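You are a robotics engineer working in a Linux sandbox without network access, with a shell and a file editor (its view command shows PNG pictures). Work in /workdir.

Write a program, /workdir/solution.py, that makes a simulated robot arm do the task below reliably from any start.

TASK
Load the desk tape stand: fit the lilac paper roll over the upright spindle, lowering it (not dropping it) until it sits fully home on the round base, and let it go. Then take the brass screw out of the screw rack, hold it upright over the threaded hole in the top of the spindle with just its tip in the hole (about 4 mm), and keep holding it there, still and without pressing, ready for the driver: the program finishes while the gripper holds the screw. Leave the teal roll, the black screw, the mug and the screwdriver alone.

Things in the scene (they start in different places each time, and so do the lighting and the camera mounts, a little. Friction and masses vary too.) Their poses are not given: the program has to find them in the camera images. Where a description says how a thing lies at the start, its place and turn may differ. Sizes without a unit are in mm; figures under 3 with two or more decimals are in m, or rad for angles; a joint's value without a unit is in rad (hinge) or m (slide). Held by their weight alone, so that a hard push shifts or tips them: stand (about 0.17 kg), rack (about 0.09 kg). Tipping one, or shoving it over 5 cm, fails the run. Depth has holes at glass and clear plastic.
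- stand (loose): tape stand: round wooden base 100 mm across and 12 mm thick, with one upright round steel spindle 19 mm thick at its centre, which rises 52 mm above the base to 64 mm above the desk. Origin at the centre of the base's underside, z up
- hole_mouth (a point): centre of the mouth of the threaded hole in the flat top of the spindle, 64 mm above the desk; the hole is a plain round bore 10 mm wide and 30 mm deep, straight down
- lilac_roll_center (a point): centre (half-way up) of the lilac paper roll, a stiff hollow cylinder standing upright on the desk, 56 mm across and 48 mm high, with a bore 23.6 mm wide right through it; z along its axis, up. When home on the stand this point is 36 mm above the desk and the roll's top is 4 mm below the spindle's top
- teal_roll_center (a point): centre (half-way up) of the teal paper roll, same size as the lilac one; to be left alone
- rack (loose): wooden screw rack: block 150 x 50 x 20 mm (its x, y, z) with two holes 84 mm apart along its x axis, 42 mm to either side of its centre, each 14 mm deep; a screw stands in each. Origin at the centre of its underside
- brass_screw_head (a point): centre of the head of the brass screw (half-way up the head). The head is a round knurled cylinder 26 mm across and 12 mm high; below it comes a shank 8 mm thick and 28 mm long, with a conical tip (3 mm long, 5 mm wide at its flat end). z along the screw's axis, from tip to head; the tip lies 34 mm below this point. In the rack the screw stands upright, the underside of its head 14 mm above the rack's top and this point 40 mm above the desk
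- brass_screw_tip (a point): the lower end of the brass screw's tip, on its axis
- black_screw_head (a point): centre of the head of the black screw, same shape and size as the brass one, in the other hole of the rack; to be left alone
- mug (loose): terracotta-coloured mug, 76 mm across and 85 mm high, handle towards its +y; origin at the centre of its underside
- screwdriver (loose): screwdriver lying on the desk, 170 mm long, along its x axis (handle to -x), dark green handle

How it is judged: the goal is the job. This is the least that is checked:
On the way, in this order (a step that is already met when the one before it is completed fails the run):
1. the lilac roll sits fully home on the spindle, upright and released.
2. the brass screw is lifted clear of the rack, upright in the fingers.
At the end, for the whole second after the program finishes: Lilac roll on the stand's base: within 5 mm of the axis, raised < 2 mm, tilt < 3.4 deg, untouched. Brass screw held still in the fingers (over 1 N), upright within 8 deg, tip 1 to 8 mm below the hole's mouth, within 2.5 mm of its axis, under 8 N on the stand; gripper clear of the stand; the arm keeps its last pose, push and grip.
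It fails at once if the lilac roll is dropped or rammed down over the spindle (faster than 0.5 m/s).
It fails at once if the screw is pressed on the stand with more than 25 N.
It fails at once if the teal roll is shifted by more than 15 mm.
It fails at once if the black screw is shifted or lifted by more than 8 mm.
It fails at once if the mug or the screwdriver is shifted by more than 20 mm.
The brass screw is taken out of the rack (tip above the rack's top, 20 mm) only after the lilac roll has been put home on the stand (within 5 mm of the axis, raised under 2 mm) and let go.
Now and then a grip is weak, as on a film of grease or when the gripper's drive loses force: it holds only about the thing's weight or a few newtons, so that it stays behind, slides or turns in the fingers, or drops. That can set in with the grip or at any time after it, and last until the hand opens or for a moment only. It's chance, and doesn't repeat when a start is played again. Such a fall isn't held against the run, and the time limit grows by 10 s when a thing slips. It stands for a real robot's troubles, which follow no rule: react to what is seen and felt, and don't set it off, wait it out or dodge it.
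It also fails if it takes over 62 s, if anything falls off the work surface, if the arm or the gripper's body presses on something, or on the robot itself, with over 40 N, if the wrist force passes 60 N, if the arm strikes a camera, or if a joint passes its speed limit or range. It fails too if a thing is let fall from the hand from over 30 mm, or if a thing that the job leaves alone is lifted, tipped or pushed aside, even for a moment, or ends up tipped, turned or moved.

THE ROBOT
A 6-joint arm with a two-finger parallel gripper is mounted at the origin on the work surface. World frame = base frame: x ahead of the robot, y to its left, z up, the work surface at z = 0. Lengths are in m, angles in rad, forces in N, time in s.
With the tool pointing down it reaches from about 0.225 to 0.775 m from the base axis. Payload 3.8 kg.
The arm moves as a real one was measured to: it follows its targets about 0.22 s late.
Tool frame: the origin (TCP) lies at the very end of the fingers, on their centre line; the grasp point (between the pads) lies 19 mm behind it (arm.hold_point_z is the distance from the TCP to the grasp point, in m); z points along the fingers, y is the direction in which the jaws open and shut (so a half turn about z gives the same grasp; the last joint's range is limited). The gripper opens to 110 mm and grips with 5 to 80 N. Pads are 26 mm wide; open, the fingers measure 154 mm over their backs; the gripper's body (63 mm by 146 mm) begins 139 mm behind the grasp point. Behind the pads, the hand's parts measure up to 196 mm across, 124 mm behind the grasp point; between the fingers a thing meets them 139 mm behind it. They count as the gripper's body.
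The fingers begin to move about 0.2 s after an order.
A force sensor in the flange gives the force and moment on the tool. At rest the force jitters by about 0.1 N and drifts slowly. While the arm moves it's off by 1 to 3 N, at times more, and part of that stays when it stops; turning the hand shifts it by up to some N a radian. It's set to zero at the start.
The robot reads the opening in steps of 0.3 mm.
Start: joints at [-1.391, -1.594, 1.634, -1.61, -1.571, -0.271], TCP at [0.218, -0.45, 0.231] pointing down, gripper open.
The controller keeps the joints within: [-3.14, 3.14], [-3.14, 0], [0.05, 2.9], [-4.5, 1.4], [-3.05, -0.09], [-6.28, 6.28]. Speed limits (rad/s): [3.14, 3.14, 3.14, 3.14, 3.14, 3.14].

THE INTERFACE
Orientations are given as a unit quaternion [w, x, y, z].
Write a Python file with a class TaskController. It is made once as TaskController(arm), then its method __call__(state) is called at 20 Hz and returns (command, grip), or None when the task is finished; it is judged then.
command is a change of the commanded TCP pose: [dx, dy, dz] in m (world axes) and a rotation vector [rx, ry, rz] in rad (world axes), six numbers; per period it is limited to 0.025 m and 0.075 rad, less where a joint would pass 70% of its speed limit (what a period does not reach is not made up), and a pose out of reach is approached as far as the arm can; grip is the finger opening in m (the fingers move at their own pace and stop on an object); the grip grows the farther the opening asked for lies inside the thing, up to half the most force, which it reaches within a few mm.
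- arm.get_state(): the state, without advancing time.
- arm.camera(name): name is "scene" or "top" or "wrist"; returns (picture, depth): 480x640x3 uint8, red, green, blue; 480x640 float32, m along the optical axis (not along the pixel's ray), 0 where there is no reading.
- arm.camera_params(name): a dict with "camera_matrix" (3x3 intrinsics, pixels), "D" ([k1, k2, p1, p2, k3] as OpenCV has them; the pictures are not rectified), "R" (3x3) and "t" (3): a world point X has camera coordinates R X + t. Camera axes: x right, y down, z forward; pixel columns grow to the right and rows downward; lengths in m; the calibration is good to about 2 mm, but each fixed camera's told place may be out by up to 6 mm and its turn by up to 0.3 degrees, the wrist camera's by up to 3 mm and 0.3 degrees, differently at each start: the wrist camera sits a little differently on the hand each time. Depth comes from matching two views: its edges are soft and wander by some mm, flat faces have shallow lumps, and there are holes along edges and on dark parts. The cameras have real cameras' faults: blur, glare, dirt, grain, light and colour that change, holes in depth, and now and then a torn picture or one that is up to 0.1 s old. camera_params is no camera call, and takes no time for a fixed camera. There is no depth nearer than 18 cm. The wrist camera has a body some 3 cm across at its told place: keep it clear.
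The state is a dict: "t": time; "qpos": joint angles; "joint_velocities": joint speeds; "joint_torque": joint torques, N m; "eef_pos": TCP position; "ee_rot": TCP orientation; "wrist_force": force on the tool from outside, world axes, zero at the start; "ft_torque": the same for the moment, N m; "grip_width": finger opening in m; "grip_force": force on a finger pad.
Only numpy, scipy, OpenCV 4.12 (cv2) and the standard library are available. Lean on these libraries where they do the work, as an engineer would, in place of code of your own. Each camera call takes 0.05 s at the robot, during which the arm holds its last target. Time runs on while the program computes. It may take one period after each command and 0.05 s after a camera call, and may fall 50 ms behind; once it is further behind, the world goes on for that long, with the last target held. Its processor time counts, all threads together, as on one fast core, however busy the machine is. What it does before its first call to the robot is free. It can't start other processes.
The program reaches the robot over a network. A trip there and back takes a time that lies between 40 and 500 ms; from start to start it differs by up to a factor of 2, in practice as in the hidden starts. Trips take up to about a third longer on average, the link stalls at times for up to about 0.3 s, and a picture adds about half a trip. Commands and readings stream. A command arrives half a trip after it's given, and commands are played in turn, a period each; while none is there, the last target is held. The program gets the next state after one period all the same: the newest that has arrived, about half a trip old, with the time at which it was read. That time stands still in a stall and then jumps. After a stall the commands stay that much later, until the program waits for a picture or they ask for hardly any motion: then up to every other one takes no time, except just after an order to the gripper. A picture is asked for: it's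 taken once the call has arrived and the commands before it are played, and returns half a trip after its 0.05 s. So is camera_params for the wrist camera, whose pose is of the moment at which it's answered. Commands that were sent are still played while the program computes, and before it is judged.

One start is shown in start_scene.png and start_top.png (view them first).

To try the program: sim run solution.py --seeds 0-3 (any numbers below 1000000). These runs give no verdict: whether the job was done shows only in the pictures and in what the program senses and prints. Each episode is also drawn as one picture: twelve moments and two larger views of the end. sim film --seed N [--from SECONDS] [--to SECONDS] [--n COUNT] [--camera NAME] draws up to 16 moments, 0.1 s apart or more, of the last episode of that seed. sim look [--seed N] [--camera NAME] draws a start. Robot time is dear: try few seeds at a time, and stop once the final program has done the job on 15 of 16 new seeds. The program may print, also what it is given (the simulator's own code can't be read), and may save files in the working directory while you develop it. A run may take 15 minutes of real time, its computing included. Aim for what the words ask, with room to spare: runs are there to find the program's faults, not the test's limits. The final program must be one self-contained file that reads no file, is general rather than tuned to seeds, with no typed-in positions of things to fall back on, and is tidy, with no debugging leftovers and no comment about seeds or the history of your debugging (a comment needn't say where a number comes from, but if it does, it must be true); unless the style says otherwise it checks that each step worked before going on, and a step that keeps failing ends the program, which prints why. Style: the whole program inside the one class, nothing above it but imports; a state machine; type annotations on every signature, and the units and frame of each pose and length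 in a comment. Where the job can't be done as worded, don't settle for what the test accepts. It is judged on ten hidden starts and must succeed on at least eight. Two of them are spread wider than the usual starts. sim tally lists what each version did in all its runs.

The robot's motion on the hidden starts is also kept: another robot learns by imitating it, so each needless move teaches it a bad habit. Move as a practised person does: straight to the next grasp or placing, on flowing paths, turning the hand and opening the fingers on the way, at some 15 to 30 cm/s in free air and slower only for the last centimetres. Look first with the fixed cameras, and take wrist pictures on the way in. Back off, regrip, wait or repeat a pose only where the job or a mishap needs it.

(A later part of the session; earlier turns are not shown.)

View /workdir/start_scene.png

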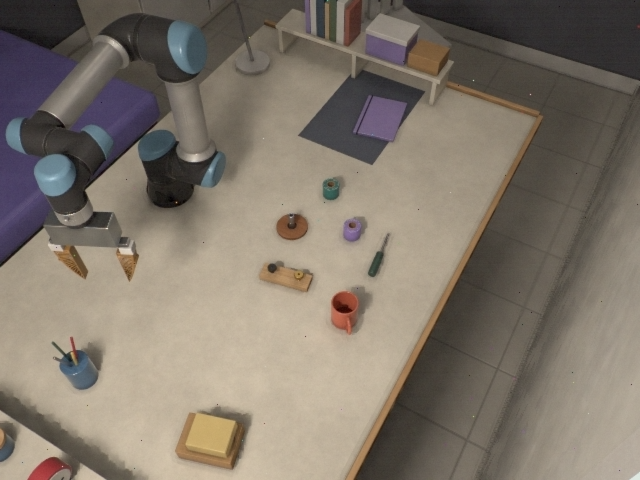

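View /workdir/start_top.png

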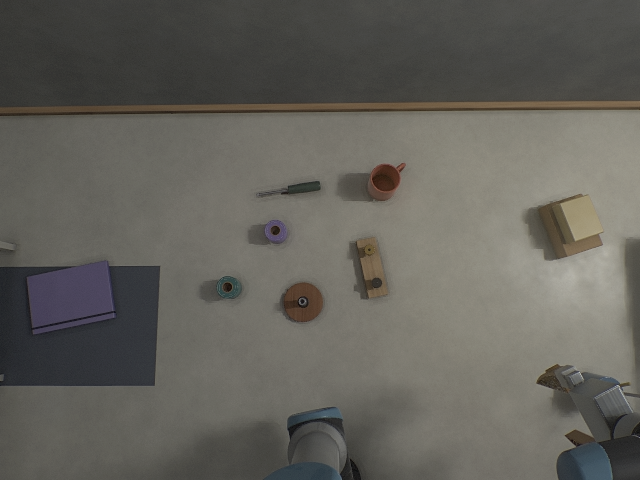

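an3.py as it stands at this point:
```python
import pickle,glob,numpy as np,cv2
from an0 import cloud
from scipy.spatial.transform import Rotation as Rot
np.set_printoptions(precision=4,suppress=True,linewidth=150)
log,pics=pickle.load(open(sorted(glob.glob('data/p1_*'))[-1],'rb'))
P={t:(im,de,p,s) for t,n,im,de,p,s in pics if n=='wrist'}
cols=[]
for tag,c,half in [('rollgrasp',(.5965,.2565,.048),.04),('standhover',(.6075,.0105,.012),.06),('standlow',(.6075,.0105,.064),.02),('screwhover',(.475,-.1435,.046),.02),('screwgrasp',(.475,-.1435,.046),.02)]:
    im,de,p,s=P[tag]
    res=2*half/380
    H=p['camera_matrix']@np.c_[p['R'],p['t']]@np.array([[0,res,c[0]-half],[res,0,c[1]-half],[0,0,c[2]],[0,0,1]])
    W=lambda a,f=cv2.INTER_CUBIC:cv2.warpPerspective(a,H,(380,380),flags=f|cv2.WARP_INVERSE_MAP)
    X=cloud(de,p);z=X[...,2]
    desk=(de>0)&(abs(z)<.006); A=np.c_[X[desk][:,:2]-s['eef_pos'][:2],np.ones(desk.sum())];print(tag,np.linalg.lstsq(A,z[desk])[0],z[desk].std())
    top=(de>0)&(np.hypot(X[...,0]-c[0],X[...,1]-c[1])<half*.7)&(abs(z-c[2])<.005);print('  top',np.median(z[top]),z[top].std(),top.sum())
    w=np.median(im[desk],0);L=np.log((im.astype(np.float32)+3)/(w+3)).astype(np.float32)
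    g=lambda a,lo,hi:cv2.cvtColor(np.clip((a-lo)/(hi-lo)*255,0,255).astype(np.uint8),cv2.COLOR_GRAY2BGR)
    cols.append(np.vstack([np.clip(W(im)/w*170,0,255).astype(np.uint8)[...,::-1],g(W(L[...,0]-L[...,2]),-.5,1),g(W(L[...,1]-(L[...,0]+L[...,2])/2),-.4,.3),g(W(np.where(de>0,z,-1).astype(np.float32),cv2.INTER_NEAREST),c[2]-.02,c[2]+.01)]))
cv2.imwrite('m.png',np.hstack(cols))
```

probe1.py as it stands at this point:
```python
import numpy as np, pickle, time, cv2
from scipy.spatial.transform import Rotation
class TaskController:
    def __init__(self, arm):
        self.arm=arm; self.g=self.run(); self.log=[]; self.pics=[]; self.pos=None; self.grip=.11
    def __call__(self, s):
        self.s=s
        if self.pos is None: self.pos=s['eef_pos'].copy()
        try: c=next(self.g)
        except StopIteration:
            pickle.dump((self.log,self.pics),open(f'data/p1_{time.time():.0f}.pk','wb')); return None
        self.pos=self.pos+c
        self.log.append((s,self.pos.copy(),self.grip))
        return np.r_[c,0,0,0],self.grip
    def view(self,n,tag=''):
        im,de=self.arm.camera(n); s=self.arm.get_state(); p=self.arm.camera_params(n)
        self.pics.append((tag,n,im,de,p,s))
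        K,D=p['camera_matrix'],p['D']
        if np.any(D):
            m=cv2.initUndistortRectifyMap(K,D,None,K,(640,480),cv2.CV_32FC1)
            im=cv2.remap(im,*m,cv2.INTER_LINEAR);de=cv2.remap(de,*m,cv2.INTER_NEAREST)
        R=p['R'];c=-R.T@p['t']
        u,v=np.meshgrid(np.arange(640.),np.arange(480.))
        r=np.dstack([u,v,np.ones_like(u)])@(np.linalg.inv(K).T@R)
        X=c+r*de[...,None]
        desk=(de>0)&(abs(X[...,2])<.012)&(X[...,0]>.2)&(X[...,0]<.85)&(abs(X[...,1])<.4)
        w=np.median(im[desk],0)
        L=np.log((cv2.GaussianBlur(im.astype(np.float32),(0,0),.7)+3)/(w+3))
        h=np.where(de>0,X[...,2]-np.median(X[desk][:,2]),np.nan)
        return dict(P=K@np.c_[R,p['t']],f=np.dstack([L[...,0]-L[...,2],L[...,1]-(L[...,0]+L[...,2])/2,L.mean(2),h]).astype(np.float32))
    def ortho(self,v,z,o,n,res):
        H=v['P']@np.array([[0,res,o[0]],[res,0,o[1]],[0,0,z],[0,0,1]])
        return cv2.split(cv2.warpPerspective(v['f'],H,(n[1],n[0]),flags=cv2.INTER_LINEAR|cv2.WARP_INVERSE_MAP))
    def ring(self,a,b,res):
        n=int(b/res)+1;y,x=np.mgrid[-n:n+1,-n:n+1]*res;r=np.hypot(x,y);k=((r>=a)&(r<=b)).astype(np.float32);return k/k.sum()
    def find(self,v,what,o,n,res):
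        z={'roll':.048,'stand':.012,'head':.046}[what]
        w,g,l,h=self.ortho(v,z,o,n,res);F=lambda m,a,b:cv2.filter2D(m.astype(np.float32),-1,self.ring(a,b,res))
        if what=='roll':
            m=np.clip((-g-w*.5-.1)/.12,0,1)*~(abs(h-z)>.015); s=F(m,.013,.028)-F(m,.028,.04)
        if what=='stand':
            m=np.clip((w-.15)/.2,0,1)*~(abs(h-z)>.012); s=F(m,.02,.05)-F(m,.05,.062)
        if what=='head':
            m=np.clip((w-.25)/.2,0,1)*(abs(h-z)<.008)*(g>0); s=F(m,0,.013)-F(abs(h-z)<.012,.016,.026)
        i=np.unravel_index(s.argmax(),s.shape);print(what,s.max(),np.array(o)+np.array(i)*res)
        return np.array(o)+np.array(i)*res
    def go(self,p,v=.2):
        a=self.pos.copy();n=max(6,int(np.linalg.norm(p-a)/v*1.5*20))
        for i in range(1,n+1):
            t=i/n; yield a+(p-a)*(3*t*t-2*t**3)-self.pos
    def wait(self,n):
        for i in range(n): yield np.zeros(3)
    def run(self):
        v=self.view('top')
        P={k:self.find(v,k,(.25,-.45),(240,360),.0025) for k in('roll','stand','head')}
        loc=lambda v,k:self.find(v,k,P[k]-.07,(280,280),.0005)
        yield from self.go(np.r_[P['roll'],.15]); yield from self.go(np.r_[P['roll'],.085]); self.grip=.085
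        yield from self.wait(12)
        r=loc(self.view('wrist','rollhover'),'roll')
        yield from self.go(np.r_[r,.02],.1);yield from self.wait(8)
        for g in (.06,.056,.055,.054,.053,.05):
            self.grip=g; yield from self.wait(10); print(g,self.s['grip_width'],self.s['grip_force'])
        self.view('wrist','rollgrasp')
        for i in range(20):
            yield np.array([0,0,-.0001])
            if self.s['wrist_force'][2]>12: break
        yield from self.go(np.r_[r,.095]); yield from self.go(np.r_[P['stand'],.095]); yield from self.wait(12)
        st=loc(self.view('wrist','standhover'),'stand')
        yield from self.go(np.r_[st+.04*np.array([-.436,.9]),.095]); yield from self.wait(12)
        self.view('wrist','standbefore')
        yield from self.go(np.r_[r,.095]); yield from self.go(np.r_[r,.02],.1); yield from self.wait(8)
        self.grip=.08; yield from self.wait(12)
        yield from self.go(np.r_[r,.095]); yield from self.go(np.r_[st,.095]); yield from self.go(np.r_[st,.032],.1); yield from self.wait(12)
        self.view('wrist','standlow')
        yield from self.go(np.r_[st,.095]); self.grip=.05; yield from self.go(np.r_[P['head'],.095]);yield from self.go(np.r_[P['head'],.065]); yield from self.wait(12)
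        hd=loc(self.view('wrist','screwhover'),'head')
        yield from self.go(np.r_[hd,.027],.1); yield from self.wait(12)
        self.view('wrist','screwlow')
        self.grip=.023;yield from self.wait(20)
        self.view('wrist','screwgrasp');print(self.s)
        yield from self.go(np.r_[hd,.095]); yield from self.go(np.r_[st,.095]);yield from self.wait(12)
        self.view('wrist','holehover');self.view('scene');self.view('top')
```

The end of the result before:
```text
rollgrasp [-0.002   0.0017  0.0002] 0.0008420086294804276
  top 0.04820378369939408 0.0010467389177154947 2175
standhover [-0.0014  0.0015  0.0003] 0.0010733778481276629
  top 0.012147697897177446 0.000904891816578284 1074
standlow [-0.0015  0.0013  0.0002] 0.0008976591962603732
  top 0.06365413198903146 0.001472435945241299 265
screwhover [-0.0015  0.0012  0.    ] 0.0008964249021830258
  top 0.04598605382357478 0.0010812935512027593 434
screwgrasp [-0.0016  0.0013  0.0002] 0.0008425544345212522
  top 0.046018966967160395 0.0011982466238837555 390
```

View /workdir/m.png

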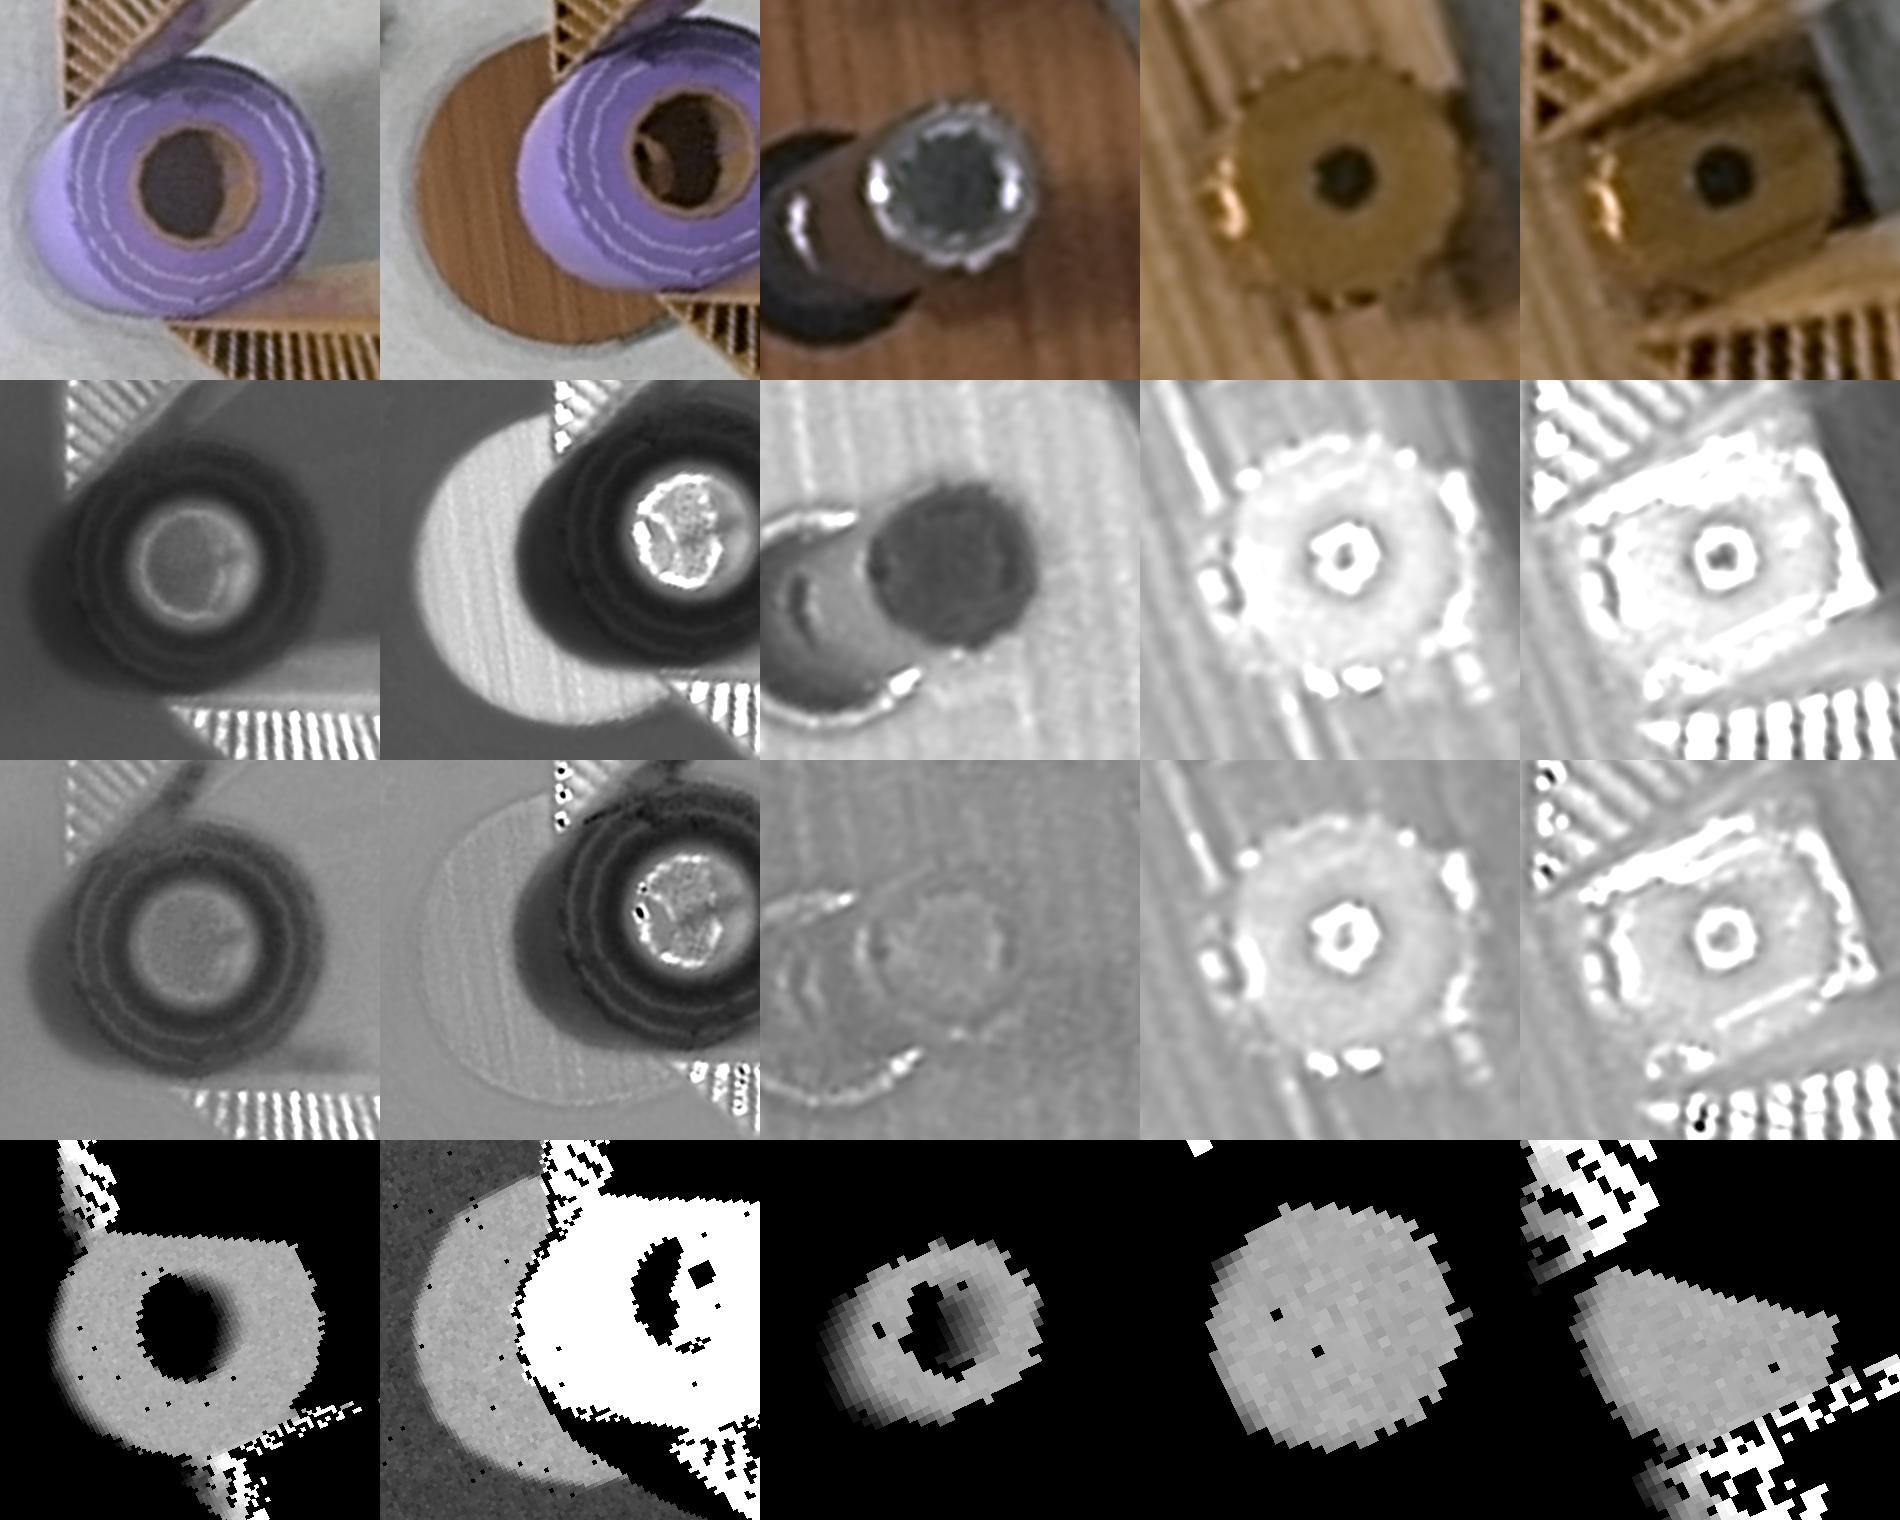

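```bash
cd /workdir; cat > solution.py <<'E'
from types import SimpleNamespace
from typing import Any, Generator, Optional

import cv2
import numpy as np
from scipy.ndimage import gaussian_filter1d
from scipy.optimize import least_squares
from scipy.signal import convolve
from scipy.spatial.transform import Rotation


class TaskController:
    """Fits the lilac roll over the spindle, then holds the brass screw in its hole.

    A state machine. Each state is a generator method that yields one motion
    command per period and returns the name of the next state.

    Lengths are in m, angles in rad, forces in N, times in s. Positions are in
    the world frame (z up from the desk) unless marked as tool frame. A yaw is
    the world heading of the tool's x axis, with the tool pointing down.
    """

    Steps = Generator[np.ndarray, None, Any]

    PERIOD = 0.05  # s

    # Sizes of the things (m).
    BASE_RADIUS, BASE_TOP, SPINDLE_TOP = 0.050, 0.012, 0.064
    ROLL_RADIUS, ROLL_HEIGHT, CORE_RADIUS = 0.028, 0.048, 0.0138
    RACK_HALF_LENGTH, RACK_HALF_WIDTH, RACK_TOP, RACK_HOLE = 0.075, 0.025, 0.020, 0.042
    HEAD_RADIUS, SOCKET_RADIUS, SCREW_LENGTH = 0.013, 0.0033, 0.040
    HEAD_TOP = 0.046  # world z of a screw's top in the rack

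    # Finger openings (m), and how far the TCP reaches below a thing's top (m).
    ROLL_OPEN, ROLL_SHUT, ROLL_BITE = 0.080, 0.0527, 0.030
    SCREW_OPEN, SCREW_SHUT, SCREW_BITE = 0.048, 0.0228, 0.020

    LOOK_GAP = 0.032  # m, TCP above a thing's top for the picture on the way in
    HOVER_GAP = 0.013  # m, carried thing above the spindle for that picture
    TIP_DEPTH = 0.004  # m, screw's tip below the hole's mouth at the end

    FAST, LIFT, NEAR, ENTER, CREEP = 0.28, 0.16, 0.08, 0.02, 0.005  # m/s
    TURN_RATE = 1.0  # rad/s
    FIRM_GRIP, NO_GRIP = 7.0, 0.15  # N on a pad
    MAX_TRIES = 4

    def __init__(self, arm: Any) -> None:
        self.arm = arm
        self.state: dict = {}
        self.running = self._survey()
        self.tries: dict[str, int] = {}
        self.target = np.zeros(3)  # m, commanded TCP position
        self.target_rot = Rotation.identity()  # commanded TCP orientation
        self.grip = 0.110  # m, commanded opening
        self.mount_rot = np.eye(3)  # wrist camera axes in the tool frame
        self.mount_pos = np.zeros(3)  # m, wrist camera in the tool frame
        self.camera_bias = np.zeros(3)  # m, tool frame: seen place less true place
        self.roll = np.zeros(3)  # m, centre of the roll's top face
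        self.screw = np.zeros(3)  # m, centre of the brass screw's top face
        self.stand = np.zeros(3)  # m, centre of the base's top face
        self.clutter = np.zeros((0, 3))  # m, points on whatever stands on the desk
        self.held = np.zeros(3)  # m, from the TCP to the held thing's lower end

    def __call__(self, state: dict) -> Optional[tuple[np.ndarray, float]]:
        self.state = state
        while True:
            try:
                step = next(self.running)
            except StopIteration as stop:
                if stop.value == "finished":
                    return None
                self.running = getattr(self, "_" + stop.value)()
                continue
            self.target = self.target + step[:3]
            self.target_rot = Rotation.from_rotvec(step[3:]) * self.target_rot
            return step, self.grip

    def _retry(self, why: str, next_state: str) -> str:
        """Counts a failed step, and ends the program if it keeps failing."""
        self.tries[why] = self.tries.get(why, 0) + 1
        if self.tries[why] >= self.MAX_TRIES:
            print(f"Giving up: {why}, {self.MAX_TRIES} times.")
            return "finished"
        print(f"Trying again: {why}.")
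        return next_state

    # ---------------------------------------------------------------- states

    def _survey(self) -> Steps:
        """Finds the things with a fixed camera and notes the wrist camera's mount."""
        self.target = self.state["eef_pos"].copy()
        self.target_rot = self._rotation(self.state)
        told = self.arm.camera_params("wrist")
        to_tool = self.target_rot.as_matrix().T
        self.mount_rot = to_tool @ told["R"].T
        self.mount_pos = to_tool @ (-told["R"].T @ told["t"] - self.target)
        self.wrist_matrix = told["camera_matrix"]
        view = self._look("scene" if len(self.tries) and sum(self.tries.values()) % 2 else "top")
        middle, reach = np.array([0.45, 0.0]), np.array([0.36, 0.65])
        roll = self._spot_roll(view, middle, reach, self.ROLL_HEIGHT, 0.003)
        stand = self._spot_stand(view, middle, reach, 0.003)
        screw = self._spot_racked_screw(view, middle, reach)
        if roll is None or stand is None or screw is None:
            yield np.zeros(6)
            return self._retry("the roll, the stand or the rack is not in sight", "survey")
        self.roll, self.stand, self.screw = roll, stand, screw
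        self.clutter = self._raised_points(view)
        self._forget(self.roll, self.ROLL_RADIUS)
        self._forget(self.screw, self.HEAD_RADIUS)
        return "reach_roll"

    def _reach_roll(self) -> Steps:
        self.grip = self.ROLL_OPEN
        grasp_z = self.roll[2] - self.ROLL_BITE
        rot = self._clear_turn(self.roll, self.ROLL_OPEN, grasp_z)
        yield from self._travel(self.roll + [0, 0, self.LOOK_GAP], rot, 0.0)
        yield from self._settle(level_only=True)
        seen = self._measure_roll(self._look("wrist"), self.roll, 0.025)
        if seen is None:
            return self._retry("the roll is not where it was", "reach_roll")
        if not self.tries:
            self._shift_scene(seen.top - self.roll)
        self.roll[:2] = self._unbiased(seen.top)[:2]
        yield from self._descend_on(self.roll, grasp_z)
        if not (yield from self._close(self.ROLL_SHUT)):
            return self._retry("the grip on the roll is weak", "find_roll")
        self.held = np.array([0, 0, self.ROLL_BITE - self.ROLL_HEIGHT])
        return "carry_roll"

    def _carry_roll(self) -> Steps:
        """Brings the roll over the spindle and sights it against the base."""
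        rot = self._clear_turn(self.stand, self.ROLL_OPEN, self.BASE_TOP - self.held[2])
        hover = np.r_[self.stand[:2], self.SPINDLE_TOP + self.HOVER_GAP - self.held[2]]
        if not (yield from self._travel(hover, rot, -self.held[2], holding=True)):
            return self._retry("the roll slipped", "find_roll")
        yield from self._settle()
        view = self._look("wrist")
        roll = self._measure_roll(view, view.tcp + self.held + [0, 0, self.ROLL_HEIGHT], 0.015)
        stand = self._measure_stand(view)
        if roll is None or stand is None:
            return self._retry("the roll or the stand is not seen from above", "carry_roll")
        self.stand = stand
        self.held = roll.top - self.ROLL_HEIGHT * roll.axis - view.tcp
        self.camera_bias[1] = self.target_rot.inv().apply(roll.top - view.tcp)[1]
        return "seat_roll"

    def _seat_roll(self) -> Steps:
        """Lowers the roll over the spindle until the base is felt."""
        home = self.stand - self.held
        rise = np.array([0, 0, 1.0])
        mouth = home + rise * (self.SPINDLE_TOP - self.BASE_TOP)
        legs = [(mouth + rise * 0.005, 0.05), (mouth - rise * 0.003, self.ENTER),
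                (home + rise * 0.006, self.NEAR), (home + rise * 0.001, self.ENTER)]
        rest_force = self.state["wrist_force"][2]
        if (yield from self._move(legs, force_limit=rest_force + 7.0)):
            yield from self._creep(home[2] - 0.003, rest_force + 4.0)
        yield from self._ease_off()
        if abs(self.target[2] - home[2]) < 0.0015:
            self.grip = self.ROLL_OPEN
            yield np.zeros(6)
        view = self._look("wrist")
        if not self._roll_is_home(view):
            return self._retry("the roll did not go home", "carry_roll")
        return "release_roll"

    def _release_roll(self) -> Steps:
        if not (yield from self._open(self.ROLL_OPEN)):
            return self._retry("the fingers do not open", "release_roll")
        self.roll = self.stand + [0, 0, self.ROLL_HEIGHT]
        return "reach_screw"

    def _reach_screw(self) -> Steps:
        grasp_z = self.screw[2] - self.SCREW_BITE
        rot = self._clear_turn(self.screw, self.SCREW_OPEN, grasp_z)
        yield from self._travel(self.screw + [0, 0, self.LOOK_GAP], rot, 0.0,
                                opening=self.SCREW_OPEN)
        yield from self._settle(level_only=True)
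        seen = self._measure_screw(self._look("wrist"), self.screw, 0.018)
        if seen is None:
            return self._retry("the screw is not where it was", "reach_screw")
        self.screw[:2] = self._unbiased(seen.top)[:2]
        yield from self._descend_on(self.screw, grasp_z)
        if not (yield from self._close(self.SCREW_SHUT)):
            return self._retry("the grip on the screw is weak", "find_screw")
        self.held = np.array([0, 0, self.SCREW_BITE - self.SCREW_LENGTH])
        return "carry_screw"

    def _carry_screw(self) -> Steps:
        """Brings the screw over the hole and sights it against the base."""
        hover = np.r_[self.stand[:2], self.SPINDLE_TOP + self.HOVER_GAP - self.held[2]]
        if not (yield from self._travel(hover, self.target_rot, -self.held[2], holding=True)):
            return self._retry("the screw slipped", "find_screw")
        yield from self._settle()
        view = self._look("wrist")
        screw = self._measure_screw(view, view.tcp + self.held + [0, 0, self.SCREW_LENGTH], 0.008)
        stand = self._measure_stand(view)
        if screw is None or stand is None:
            return self._retry("the screw or the stand is not seen from above", "carry_screw")
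        self.stand = stand
        self.held = screw.top - [0, 0, self.SCREW_LENGTH] - view.tcp
        return "insert_screw"

    def _insert_screw(self) -> Steps:
        mouth = np.r_[self.stand[:2], self.SPINDLE_TOP] - self.held
        rest_force = self.state["wrist_force"][2]
        legs = [(mouth + [0, 0, 0.005], 0.05), (mouth + [0, 0, 0.001], self.ENTER)]
        free = yield from self._move(legs, force_limit=rest_force + 4.0)
        if not (free and (yield from self._creep(mouth[2] - self.TIP_DEPTH, rest_force + 3.0))):
            yield from self._ease_off()
            return self._retry("the screw's tip met the spindle", "carry_screw")
        yield from self._settle()
        view = self._look("wrist")
        goal = np.r_[self.stand[:2], self.SPINDLE_TOP - self.TIP_DEPTH + self.SCREW_LENGTH]
        screw = self._measure_screw(view, goal, 0.008)
        if screw is None or np.abs(screw.top - goal).max() > 0.002:
            return self._retry("the screw is not in the hole", "carry_screw")
        print("Done: the roll is home and the screw is held in the hole.")
        return "finished"

    def _find_roll(self) -> Steps:
        yield from self._open(self.ROLL_OPEN)
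        return "reach_roll"

    def _find_screw(self) -> Steps:
        yield from self._open(self.SCREW_OPEN)
        return "reach_screw"

    # ---------------------------------------------------------------- motion

    @staticmethod
    def _rotation(state: dict) -> Rotation:
        return Rotation.from_quat(state["ee_rot"], scalar_first=True)

    def _move(self, legs: list[tuple], force_limit: float = np.inf, holding: bool = False,
              opening: Optional[float] = None) -> Steps:
        """Flows through legs of (TCP position, speed[, orientation]), rounding the corners.

        Returns False at once if the upward force passes force_limit or, when
        holding, the thing is lost. The fingers go to opening half-way along.
        """
        pos, rot, steps = self.target, self.target_rot, []
        for goal, speed, *turn_to in legs:
            new_rot = turn_to[0] if turn_to else rot
            change = np.r_[goal - pos, (new_rot * rot.inv()).as_rotvec()]
            time = max(np.linalg.norm(change[:3]) / speed, np.linalg.norm(change[3:]) / self.TURN_RATE)
            count = int(np.ceil(time / self.PERIOD - 1e-3))
            steps += [change / max(count, 1)] * count
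            pos, rot = goal, new_rot
        if not steps:
            return True
        window = np.hanning(9)[1:-1, None]
        steps = convolve(np.array(steps), window / window.sum(), method="direct")
        for index, step in enumerate(steps):
            if self.state["wrist_force"][2] > force_limit:
                return False
            if holding and self.state["grip_force"] < self.NO_GRIP:
                return False
            if opening is not None and 2 * index >= len(steps):
                self.grip = opening
            yield step
        return True

    def _travel(self, goal: np.ndarray, rot: Rotation, hang: float, holding: bool = False,
                opening: Optional[float] = None) -> Steps:
        """Arcs the TCP to goal over the clutter; hang is how far a load reaches below it."""
        start, across = self.target, goal[:2] - self.target[:2]
        length = np.linalg.norm(across)
        if length < 0.015:
            legs = [(np.r_[start[:2], max(start[2], goal[2])], self.LIFT), (goal, self.NEAR, rot)]
            return (yield from self._move(legs, holding=holding, opening=opening))
        offsets = self.clutter[:, :2] - start[:2]
        along = np.clip(offsets @ across / length**2, 0, 1)
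        below = self.clutter[np.linalg.norm(offsets - along[:, None] * across, axis=1) < 0.075, 2]
        safe_z = max(below.max(initial=0.0), self.SPINDLE_TOP) + 0.020 + hang
        arrive_z = max(safe_z, goal[2] + (0.0 if holding else 0.025))
        legs = [(np.r_[start[:2], max(start[2], safe_z)], self.LIFT),
                (np.r_[goal[:2], arrive_z], self.FAST, rot), (goal, self.LIFT)]
        return (yield from self._move(legs, holding=holding, opening=opening))

    def _descend_on(self, top: np.ndarray, grasp_z: float) -> Steps:
        """Centres the fingers on a thing's top while coming down to grasp_z."""
        yield from self._move([(top + [0, 0, 0.008], self.LIFT),
                               (np.r_[top[:2], grasp_z + 0.004], self.NEAR),
                               (np.r_[top[:2], grasp_z], 0.04)])

    def _creep(self, end_z: float, force_limit: float) -> Steps:
        """Creeps down to TCP height end_z; False if the upward force passes force_limit."""
        while self.target[2] > end_z + 1e-6:
            if self.state["wrist_force"][2] > force_limit:
                return False
            ahead = self.state["eef_pos"][2] - self.target[2]
            drop = 0.0 if ahead > 0.003 else min(self.CREEP * self.PERIOD, self.target[2] - end_z)
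            yield np.array([0, 0, -drop, 0, 0, 0])
        return True

    def _ease_off(self) -> Steps:
        """Takes back any push by raising the target to where the hand is."""
        yield np.array([0, 0, np.clip(self.state["eef_pos"][2] - self.target[2], 0, 0.02), 0, 0, 0])

    def _settle(self, level_only: bool = False) -> Steps:
        """Lets the arm catch up with its target (in x and y alone if level_only)."""
        for _ in range(30):
            error = self.state["eef_pos"] - self.target
            turn = (self._rotation(self.state) * self.target_rot.inv()).magnitude()
            if np.linalg.norm(error[:2] if level_only else error) < 0.0012 and turn < 0.01:
                return
            yield np.zeros(6)
        self.target, self.target_rot = self.state["eef_pos"].copy(), self._rotation(self.state)

    def _close(self, opening: float) -> Steps:
        """Closes the fingers; True once the grip is firm."""
        self.grip = opening
        for _ in range(28):
            yield np.zeros(6)
            if self.state["grip_force"] > self.FIRM_GRIP:
                return True
        return False

    def _open(self, opening: float) -> Steps:
        """Opens the fingers; True once they are well on their way."""
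        self.grip = opening
        for _ in range(30):
            if self.state["grip_width"] > opening - 0.018:
                return True
            yield np.zeros(6)
        return False

    def _clear_turn(self, centre: np.ndarray, opening: float, tcp_z: float) -> Rotation:
        """The downward orientation nearest the present one with room for the fingers."""
        heading = self.target_rot.apply([0, 1, 0])
        yaws = np.arctan2(-heading[0], heading[1]) + np.radians(np.arange(-90, 91, 5))
        yaws += np.pi
        points = self.clutter[self.clutter[:, 2] > tcp_z - 0.002, :2] - centre[:2]
        points = points[(np.linalg.norm(points, axis=1) < 0.13) & (np.linalg.norm(points, axis=1) > opening / 2 - 0.008)]
        wide = np.abs(points @ [np.cos(yaws), np.sin(yaws)]) - 0.013
        outward = np.abs(points @ [-np.sin(yaws), np.cos(yaws)]) - (opening / 2 + 0.016)
        room = np.hypot(wide.clip(0), outward.clip(0)).min(axis=0, initial=0.020)
        yaw = yaws[np.argmax(room - 0.004 * np.abs(yaws - yaws.mean()))]
        return Rotation.from_euler("xz", [np.pi, yaw])

    # ------------------------------------------------------------ perception

    def _look(self, name: str) -> SimpleNamespace:
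        """Takes a picture and refers its colours and heights to the desk's."""
        picture, depth = self.arm.camera(name)
        self.state = self.arm.get_state()
        tcp, hand = self.state["eef_pos"], self._rotation(self.state).as_matrix()
        if name == "wrist":
            matrix = self.wrist_matrix
            axes, eye = hand @ self.mount_rot, tcp + hand @ self.mount_pos
        else:
            told = self.arm.camera_params(name)
            matrix, axes, eye = told["camera_matrix"], told["R"].T, -told["R"].T @ told["t"]
            maps = cv2.initUndistortRectifyMap(matrix, told["D"], None, matrix, (640, 480), cv2.CV_32FC1)
            picture = cv2.remap(picture, *maps, cv2.INTER_LINEAR)
            depth = cv2.remap(depth, *maps, cv2.INTER_NEAREST)
        points = np.empty((480, 640, 3), np.float32)
        rays = (axes @ np.linalg.inv(matrix)).astype(np.float32)
        u, v = np.arange(640, dtype=np.float32), np.arange(480, dtype=np.float32)[:, None]
        depth = np.where(depth > 0, depth, np.float32(np.nan))
        for i in range(3):
            points[..., i] = (rays[i, 0] * u + (rays[i, 1] * v + rays[i, 2])) * depth + np.float32(eye[i])

        sample, colours = points[::6, ::6].reshape(-1, 3), picture[::6, ::6].reshape(-1, 3)
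        near = (np.abs(sample[:, 2]) < 0.04) & (np.linalg.norm(sample[:, :2] - eye[:2], axis=1) < (0.3 if name != "scene" else 1.6))
        sample, colours = sample[near], colours[near]
        design = np.c_[sample[:, :2] - eye[:2], np.ones(len(sample))]
        plane = np.array([0, 0, np.median(sample[:, 2])])
        for band in (0.008, 0.005) if name != "wrist" else (0.004, 0.002):
            on_desk = np.abs(sample[:, 2] - design @ plane) < band
            plane = np.linalg.lstsq(design[on_desk], sample[on_desk, 2], rcond=None)[0]
        points[..., 2] -= ((points[..., 0] - eye[0]) * plane[0] + (points[..., 1] - eye[1]) * plane[1] + plane[2])
        if name == "wrist":
            eye = eye - [0, 0, plane[2] + plane[:2] @ (tcp - eye)[:2]]

        white = np.median(colours[on_desk], axis=0).astype(np.float32)
        mix = np.array([[1, 0, -1], [-0.5, 1, -0.5], [0.3, 0.59, 0.11]], np.float32) / white
        layers = np.dstack([cv2.transform(picture.astype(np.float32), mix), points[..., 2]])
        projection = matrix @ np.c_[axes.T, -axes.T @ eye]
        finger_row = np.inf
        if name == "wrist":
            tip = matrix @ self.mount_rot.T @ (np.array([-0.020, 0, 0]) - self.mount_pos)
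            finger_row = tip[1] / tip[2]
        return SimpleNamespace(layers=layers, points=points, projection=projection, eye=eye,
                               tcp=tcp, finger_row=finger_row, plane=plane)

    def _plan_view(self, view: SimpleNamespace, centre: np.ndarray, reach: Any, z: float,
                   cell: float) -> SimpleNamespace:
        """Redraws a view on the level plane at height z, within reach of centre.

        Rows run along world x and columns along world y, one per cell.
        """
        corner = centre[:2] - reach
        rows, columns = np.broadcast_to(np.round(2 * np.asarray(reach) / cell).astype(int) + 1, 2)
        warp = view.projection @ [[0, cell, corner[0]], [cell, 0, corner[1]], [0, 0, z], [0, 0, 1]]
        warm, green, light, height = cv2.split(cv2.warpPerspective(
            view.layers, warp, (int(columns), int(rows)), flags=cv2.INTER_LINEAR | cv2.WARP_INVERSE_MAP))
        shade = cv2.GaussianBlur(light, (0, 0), 1.0) + 0.05
        return SimpleNamespace(warm=warm / shade, green=green / shade, light=light, height=height,
                               corner=corner, cell=cell, z=z)

    @staticmethod
    def _ring_mean(plan: SimpleNamespace, image: np.ndarray, inner: float, outer: float) -> np.ndarray:
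        """The mean of image over a ring about each cell."""
        size = int(outer / plan.cell) + 1
        radius = np.hypot(*np.mgrid[-size:size + 1, -size:size + 1]) * plan.cell
        ring = ((radius >= inner) & (radius < outer)).astype(np.float32)
        return cv2.filter2D(image.astype(np.float32), -1, ring / ring.sum())

    @staticmethod
    def _peak(plan: SimpleNamespace, score: np.ndarray, least: float, border: float = 0.0) -> Optional[np.ndarray]:
        """The world point with the best score, if that reaches least."""
        skip = int(border / plan.cell)
        inner = score[skip:score.shape[0] - skip, skip:score.shape[1] - skip]
        index = np.array(np.unravel_index(inner.argmax(), inner.shape)) + skip
        return np.r_[plan.corner + index * plan.cell, plan.z] if inner.max() >= least else None

    def _spot_roll(self, view: SimpleNamespace, centre: np.ndarray, reach: Any, z: float,
                   cell: float) -> Optional[np.ndarray]:
        """A lilac ring at height z."""
        plan = self._plan_view(view, centre, reach + 0.04, z, cell)
        lilac = np.clip((-plan.green - 0.5 * plan.warm - 0.08) / 0.1, 0, 1)
        lilac *= ~(np.abs(plan.height - z) > 0.015)
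        score = (self._ring_mean(plan, lilac, self.CORE_RADIUS, self.ROLL_RADIUS)
                 - self._ring_mean(plan, lilac, self.ROLL_RADIUS, 0.04)
                 - 0.5 * self._ring_mean(plan, lilac, 0.0, 0.011))
        return self._peak(plan, score, 0.35, 0.04)

    def _spot_stand(self, view: SimpleNamespace, centre: np.ndarray, reach: Any,
                    cell: float) -> Optional[np.ndarray]:
        """A low wooden disc."""
        plan = self._plan_view(view, centre, reach + 0.06, self.BASE_TOP, cell)
        wood = np.clip((plan.warm - 0.12) / 0.18, 0, 1) * ~(np.abs(plan.height - self.BASE_TOP) > 0.012)
        score = (self._ring_mean(plan, wood, 0.02, self.BASE_RADIUS)
                 - self._ring_mean(plan, wood, self.BASE_RADIUS, 0.062))
        return self._peak(plan, score, 0.55, 0.06)

    def _spot_racked_screw(self, view: SimpleNamespace, centre: np.ndarray,
                           reach: Any) -> Optional[np.ndarray]:
        """Finds the rack, a wooden oblong, and takes the brighter, warmer of its screws."""
        angle = 0.0
        for cell, turns in ((0.006, np.arange(0, 180, 15)), (0.002, np.arange(-12, 13, 3))):
            plan = self._plan_view(view, centre, reach + 0.09, self.RACK_TOP, cell)
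            wood = np.clip((plan.warm - 0.1) / 0.15, 0, 1) * (plan.green > -0.07)
            wood = (wood * ~(np.abs(plan.height - 0.03) > 0.026)).astype(np.float32)
            size = int(0.095 / cell)
            x, y = np.mgrid[-size:size + 1, -size:size + 1] * cell
            angles, scores = angle + np.radians(turns), []
            for a in angles:
                outside = np.maximum(np.abs(x * np.cos(a) + y * np.sin(a)) - self.RACK_HALF_LENGTH,
                                     np.abs(y * np.cos(a) - x * np.sin(a)) - self.RACK_HALF_WIDTH)
                block, margin = outside <= 0, (outside > 0) & (outside < 0.013)
                scores.append(cv2.filter2D(wood, -1, block / block.sum() - margin / margin.sum()))
            best = int(np.argmax([score.max() for score in scores]))
            angle, centre, reach = angles[best], self._peak(plan, scores[best], 0.45), 0.01
            if centre is None:
                return None
        arm = self.RACK_HOLE * np.array([np.cos(angle), np.sin(angle)])
        tops = [np.r_[centre[:2] + side * arm, self.HEAD_TOP] for side in (-1, 1)]
        patches = [self._plan_view(view, top, 0.007, self.HEAD_TOP, 0.002) for top in tops]
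        return tops[int(np.argmax([patch.warm.mean() + patch.light.mean() for patch in patches]))]

    @staticmethod
    def _raised_points(view: SimpleNamespace) -> np.ndarray:
        """World points on the things that stand on the desk."""
        height = cv2.medianBlur(np.nan_to_num(view.points[..., 2]), 3)
        points = np.dstack([view.points[..., :2], height])
        arm = cv2.dilate((height > 0.15).astype(np.uint8), np.ones((13, 13), np.uint8)) > 0
        return points[(height > 0.012) & ~arm & np.isfinite(points[..., 0])].astype(float)

    def _forget(self, centre: np.ndarray, radius: float) -> None:
        """Takes a thing that is to be grasped out of the clutter."""
        self.clutter = self.clutter[np.linalg.norm(self.clutter[:, :2] - centre[:2], axis=1) > radius + 0.009]

    def _shift_scene(self, shift: np.ndarray) -> None:
        """Moves all that the fixed camera saw by that camera's error, in x and y."""
        for seen in (self.roll, self.stand, self.screw, self.clutter):
            seen[..., :2] += shift[:2]

    def _unbiased(self, seen: np.ndarray) -> np.ndarray:
        return seen - self.target_rot.apply(self.camera_bias)

    def _fit_circle(self, view: SimpleNamespace, centre: np.ndarray, radius: float, bands: tuple,
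                    layer: int, sign: int, wall: float = 0.0) -> Optional[np.ndarray]:
        """Fits a level circle to the edge where a layer rises (sign 1) or falls outwards.

        The edge is sought within each of bands in turn. A disc that stands wall
        high on the desk shows its lower rim on the camera's side.
        """
        angles = np.linspace(0, 2 * np.pi, 120, endpoint=False)
        normals = np.c_[np.cos(angles), np.sin(angles), 0 * angles]
        image = np.ascontiguousarray(view.layers[..., layer])
        for band in bands:
            offsets = np.arange(-band, band, 0.0002)
            skirt = np.clip(normals @ (view.eye - centre) - radius, 0, None) * wall / view.eye[2]
            points = centre + normals[:, None] * (radius + skirt[:, None] + offsets)[..., None]
            pixels = points @ view.projection[:, :3].T + view.projection[:, 3]
            pixels = (pixels[..., :2] / pixels[..., 2:]).astype(np.float32)
            profiles = cv2.remap(image, pixels, None, cv2.INTER_CUBIC)
            slopes = sign * gaussian_filter1d(profiles, 3.0, axis=1, order=1, mode="nearest")
            strength, edges = slopes.max(axis=1), offsets[slopes.argmax(axis=1)]
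            use = pixels[:, len(offsets) // 2, 1] < view.finger_row if wall else strength > -1
            if use.sum() < 25:
                return None
            use &= strength > 0.35 * np.median(strength[use])
            design = np.r_[np.c_[normals[use, :2], np.ones(use.sum())]]
            fit = least_squares(self._misfit, np.zeros(3), loss="soft_l1", f_scale=0.2,
                                args=(design, edges[use] * 1000))
            centre = centre + np.r_[fit.x[:2], 0] / 1000
        good = np.abs(fit.fun) < 0.8
        self.last_fit = (fit.x[2], good.sum(), use.sum(), fit.fun[good].std())
        return centre if good.sum() > max(25, 0.6 * use.sum()) and abs(fit.x[2]) < 1.5 else None

    @staticmethod
    def _misfit(x: np.ndarray, design: np.ndarray, values: np.ndarray) -> np.ndarray:
        return design @ x - values

    @staticmethod
    def _fit_face(view: SimpleNamespace, centre: np.ndarray, inner: float,
                  outer: float) -> Optional[tuple[np.ndarray, np.ndarray]]:
        """Fits a plane to a ring-shaped top face: its centre and upward normal."""
        pixel = view.projection @ np.r_[centre, 1]
        u, v = (pixel[:2] / pixel[2]).astype(int)
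        points = view.points[max(v - 50, 0):v + 50, max(u - 50, 0):u + 50].reshape(-1, 3)
        sight = centre - view.eye
        flat = (points - view.eye) * (sight[2] / (points[:, 2:] - view.eye[2])) - sight
        radius = np.linalg.norm(flat[:, :2], axis=1)
        points = points[(radius > inner) & (radius < outer) & (np.abs(points[:, 2] - centre[2]) < 0.03)]
        if len(points) < 40:
            return None
        design = np.c_[points[:, :2] - centre[:2], np.ones(len(points))]
        plane = np.array([0, 0, np.median(points[:, 2])])
        for band in (0.008, 0.003, 0.0025):
            on_face = np.abs(points[:, 2] - design @ plane) < band
            plane = np.linalg.lstsq(design[on_face], points[on_face, 2], rcond=None)[0]
        normal = np.r_[-plane[:2], 1]
        top = view.eye + sight * ((np.r_[centre[:2], plane[2]] - view.eye) @ normal) / (sight @ normal)
        return top, normal / np.linalg.norm(normal)

    def _measure_roll(self, view: SimpleNamespace, guess: np.ndarray, reach: float) -> Optional[SimpleNamespace]:
        """The centre of the roll's top face and its axis, from the rim of its core."""
        top = self._spot_roll(view, guess, reach, guess[2], 0.001)
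        if top is None:
            return None
        top = self._fit_circle(view, top, self.CORE_RADIUS, (0.005, 0.003), 0, -1)
        face = None if top is None else self._fit_face(view, top, 0.016, 0.024)
        return None if face is None else SimpleNamespace(top=face[0], axis=face[1])

    def _measure_screw(self, view: SimpleNamespace, guess: np.ndarray, reach: float) -> Optional[SimpleNamespace]:
        """The centre of the screw's top face and its axis, from the dark socket in it."""
        plan = self._plan_view(view, guess, reach + 0.01, guess[2], 0.0005)
        brass = self._ring_mean(plan, plan.light, 0.0045, 0.009)
        spread = np.sqrt(np.abs(self._ring_mean(plan, plan.light**2, 0.0045, 0.009) - brass**2))
        score = (brass - self._ring_mean(plan, plan.light, 0.0, 0.003) - spread) / (brass + 0.02)
        score *= self._ring_mean(plan, plan.warm, 0.0045, 0.009) > 0.25
        top = self._peak(plan, score, 0.15, 0.01)
        if top is None:
            return None
        top = self._fit_circle(view, top, self.SOCKET_RADIUS, (0.002,), 2, 1)
        face = None if top is None else self._fit_face(view, top, 0.0, 0.0105)
        return None if face is None else SimpleNamespace(top=face[0], axis=face[1])

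    def _measure_stand(self, view: SimpleNamespace) -> Optional[np.ndarray]:
        """The centre of the base's top face, from the part of its rim beyond the fingers."""
        return self._fit_circle(view, self.stand, self.BASE_RADIUS, (0.016, 0.006, 0.004), 0, -1, self.BASE_TOP)

    def _roll_is_home(self, view: SimpleNamespace) -> bool:
        home = self.stand + [0, 0, self.ROLL_HEIGHT]
        roll = self._measure_roll(view, home, 0.012)
        return (roll is not None and abs(roll.top[2] - home[2]) < 0.002
                and np.linalg.norm(roll.top[:2] - home[:2]) < 0.008 and roll.axis[2] > np.cos(0.06))
E
cat > devtail.py <<'E'

import pickle as _pk, time as _tm
_Base=TaskController
np.set_printoptions(precision=1,suppress=True,linewidth=160)
class _Arm:
    def __init__(s,a,rec): s.a=a; s.rec=rec; s.hold_point_z=a.hold_point_z
    def camera(s,n):
        r=s.a.camera(n); s.rec['pics'].append([n,r[0],r[1],s.a.get_state(),s.owner.running.__name__,None if n=='wrist' else s.a.camera_params(n)]); return r
    def camera_params(s,n):
        p=s.a.camera_params(n); s.rec['par'][n]=p; return p
    def get_state(s): return s.a.get_state()
class TaskController(_Base):
    def __init__(s,arm):
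        s.rec=dict(pics=[],par={},log=[],calls=[]); a=_Arm(arm,s.rec); a.owner=s; super().__init__(a); s.prev=None; s.entered=0; s.seen={}
    def __call__(s,st):
        try: r=super().__call__(st)
        except Exception:
            import traceback; traceback.print_exc(); r=None
        n=s.running.__name__
        if n!=s.prev:
            if VERBOSE or s.tries: print('%.2f'%st['t'],n,st['eef_pos']*1e3,'w %.1f f %.1f'%(st['grip_width']*1e3,st['grip_force']))
            s.prev=n; s.entered=st['t']; s.seen[n]=s.seen.get(n,0)+1
        s.rec['log'].append((st,n,s.target.copy(),s.grip))
        if r is None:
            print('end',st['eef_pos']*1e3,'F',st['wrist_force'],'grip %.1f'%st['grip_force'])
            f=f'data/r_{_tm.time():.1f}.pk'; _pk.dump(s.rec,open(f,'wb')); print(f)
        else: r=inject(s,st,n,r)
        return r
def _wrap(name):
    def f(s,view,*a,**k):
        s.last_fit=None
        r=getattr(_Base,name)(s,view,*a,**k)
        s.rec['calls'].append((name,len(s.rec['pics'])-1,[np.copy(x) for x in a],s.stand.copy(),r))
        if VERBOSE or r is None or s.tries:
            print('   ',name,None if r is None else (r*1e3 if isinstance(r,np.ndarray) else (r.top*1e3,np.degrees(r.axis[:2]))),'tcp',view.tcp*1e3,np.round(s.last_fit,2).tolist() if s.last_fit else '','plane',view.plane*1e3)
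        return r
    setattr(TaskController,name,f)
for _n in ('_measure_roll','_measure_screw','_measure_stand'): _wrap(_n)
VERBOSE=True
def inject(s,st,n,r): return r
E
cat > off.py <<'E'
import pickle,glob,numpy as np,time
from solution import TaskController as T
np.set_printoptions(precision=2,suppress=True,linewidth=160)
class A:
    def camera(s,n): return s.im,s.de
    def get_state(s): return s.s
    def camera_params(s,n): return s.p
def mk(p,s):
    a=A();c=T(a);R=c._rotation(s).as_matrix().T
    c.mount_rot=R@p['R'].T;c.mount_pos=R@(-p['R'].T@p['t']-s['eef_pos']);c.wrist_matrix=p['camera_matrix'];return c
def look(c,n,im,de,p,s):
    a=c.arm;a.im,a.de,a.p,a.s=im,de,p,s;return c._look(n)
if __name__=='__main__':
  for f in sorted(glob.glob('data/p0_*')):
    d=pickle.load(open(f,'rb'));c=mk(d['wrist'][1],d['s'])
    for n in('top','scene'):
        t=time.process_time();v=look(c,n,*d[n][0],d[n][1],d['s']);m,r=np.array([.45,0]),np.array([.36,.65])
        print(n,c._spot_roll(v,m,r,.048,.003)*1e3,c._spot_stand(v,m,r,.003)*1e3,c._spot_racked_screw(v,m,r)*1e3,len(c._raised_points(v)),time.process_time()-t)
  log,pics=pickle.load(open(sorted(glob.glob('data/p1_*'))[-1],'rb'))
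  for tag,n,im,de,p,s in pics:
    if n!='wrist':continue
    t=time.process_time();v=look(c,n,im,de,p,s);print(tag,v.tcp*1e3,v.plane*1e3,v.finger_row,time.process_time()-t)
    c.stand=np.array([.6125,.01,.012])
    if tag in('standhover','standbefore','standlow','holehover'): print('  stand',c._measure_stand(v)*1e3,np.array(c.last_fit))
    if tag[:4]=='roll' or tag in('standhover','standbefore'):
        r=c._measure_roll(v,np.array([.6,.255,.048]) if tag[0]=='r' else v.tcp+[0,0,.028],.02);print('  roll',(r.top-v.tcp)*1e3,r.top*1e3,np.degrees(r.axis),np.array(c.last_fit))
    if tag[:5]=='screw' or tag=='holehover':
        r=c._measure_screw(v,np.array([.48,-.14,.046]) if tag[0]=='s' else v.tcp+[0,0,.02],.018 if tag=='screwhover' else .008);print('  screw',(r.top-v.tcp)*1e3,r.top*1e3,np.degrees(r.axis),np.array(c.last_fit))
    print('  ',time.process_time()-t)
E
OMP_NUM_THREADS=1 OPENBLAS_NUM_THREADS=1 python3 off.py
```

```text
top [611. 246.  48.] [492. 163.  12.] [ 557.08 -154.73   46.  ] 9895 0.721344132
Traceback (most recent call last):
  File "/workdir/off.py", line 18, in <module>
    print(n,c._spot_roll(v,m,r,.048,.003)*1e3,c._spot_stand(v,m,r,.003)*1e3,c._spot_racked_screw(v,m,r)*1e3,len(c._raised_points(v)),time.process_time()-t)
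            ~~~~~~~~~~~~~~~~~~~~~~~~~~~~~^~~~
TypeError: unsupported operand type(s) for *: 'NoneType' and 'float'
```

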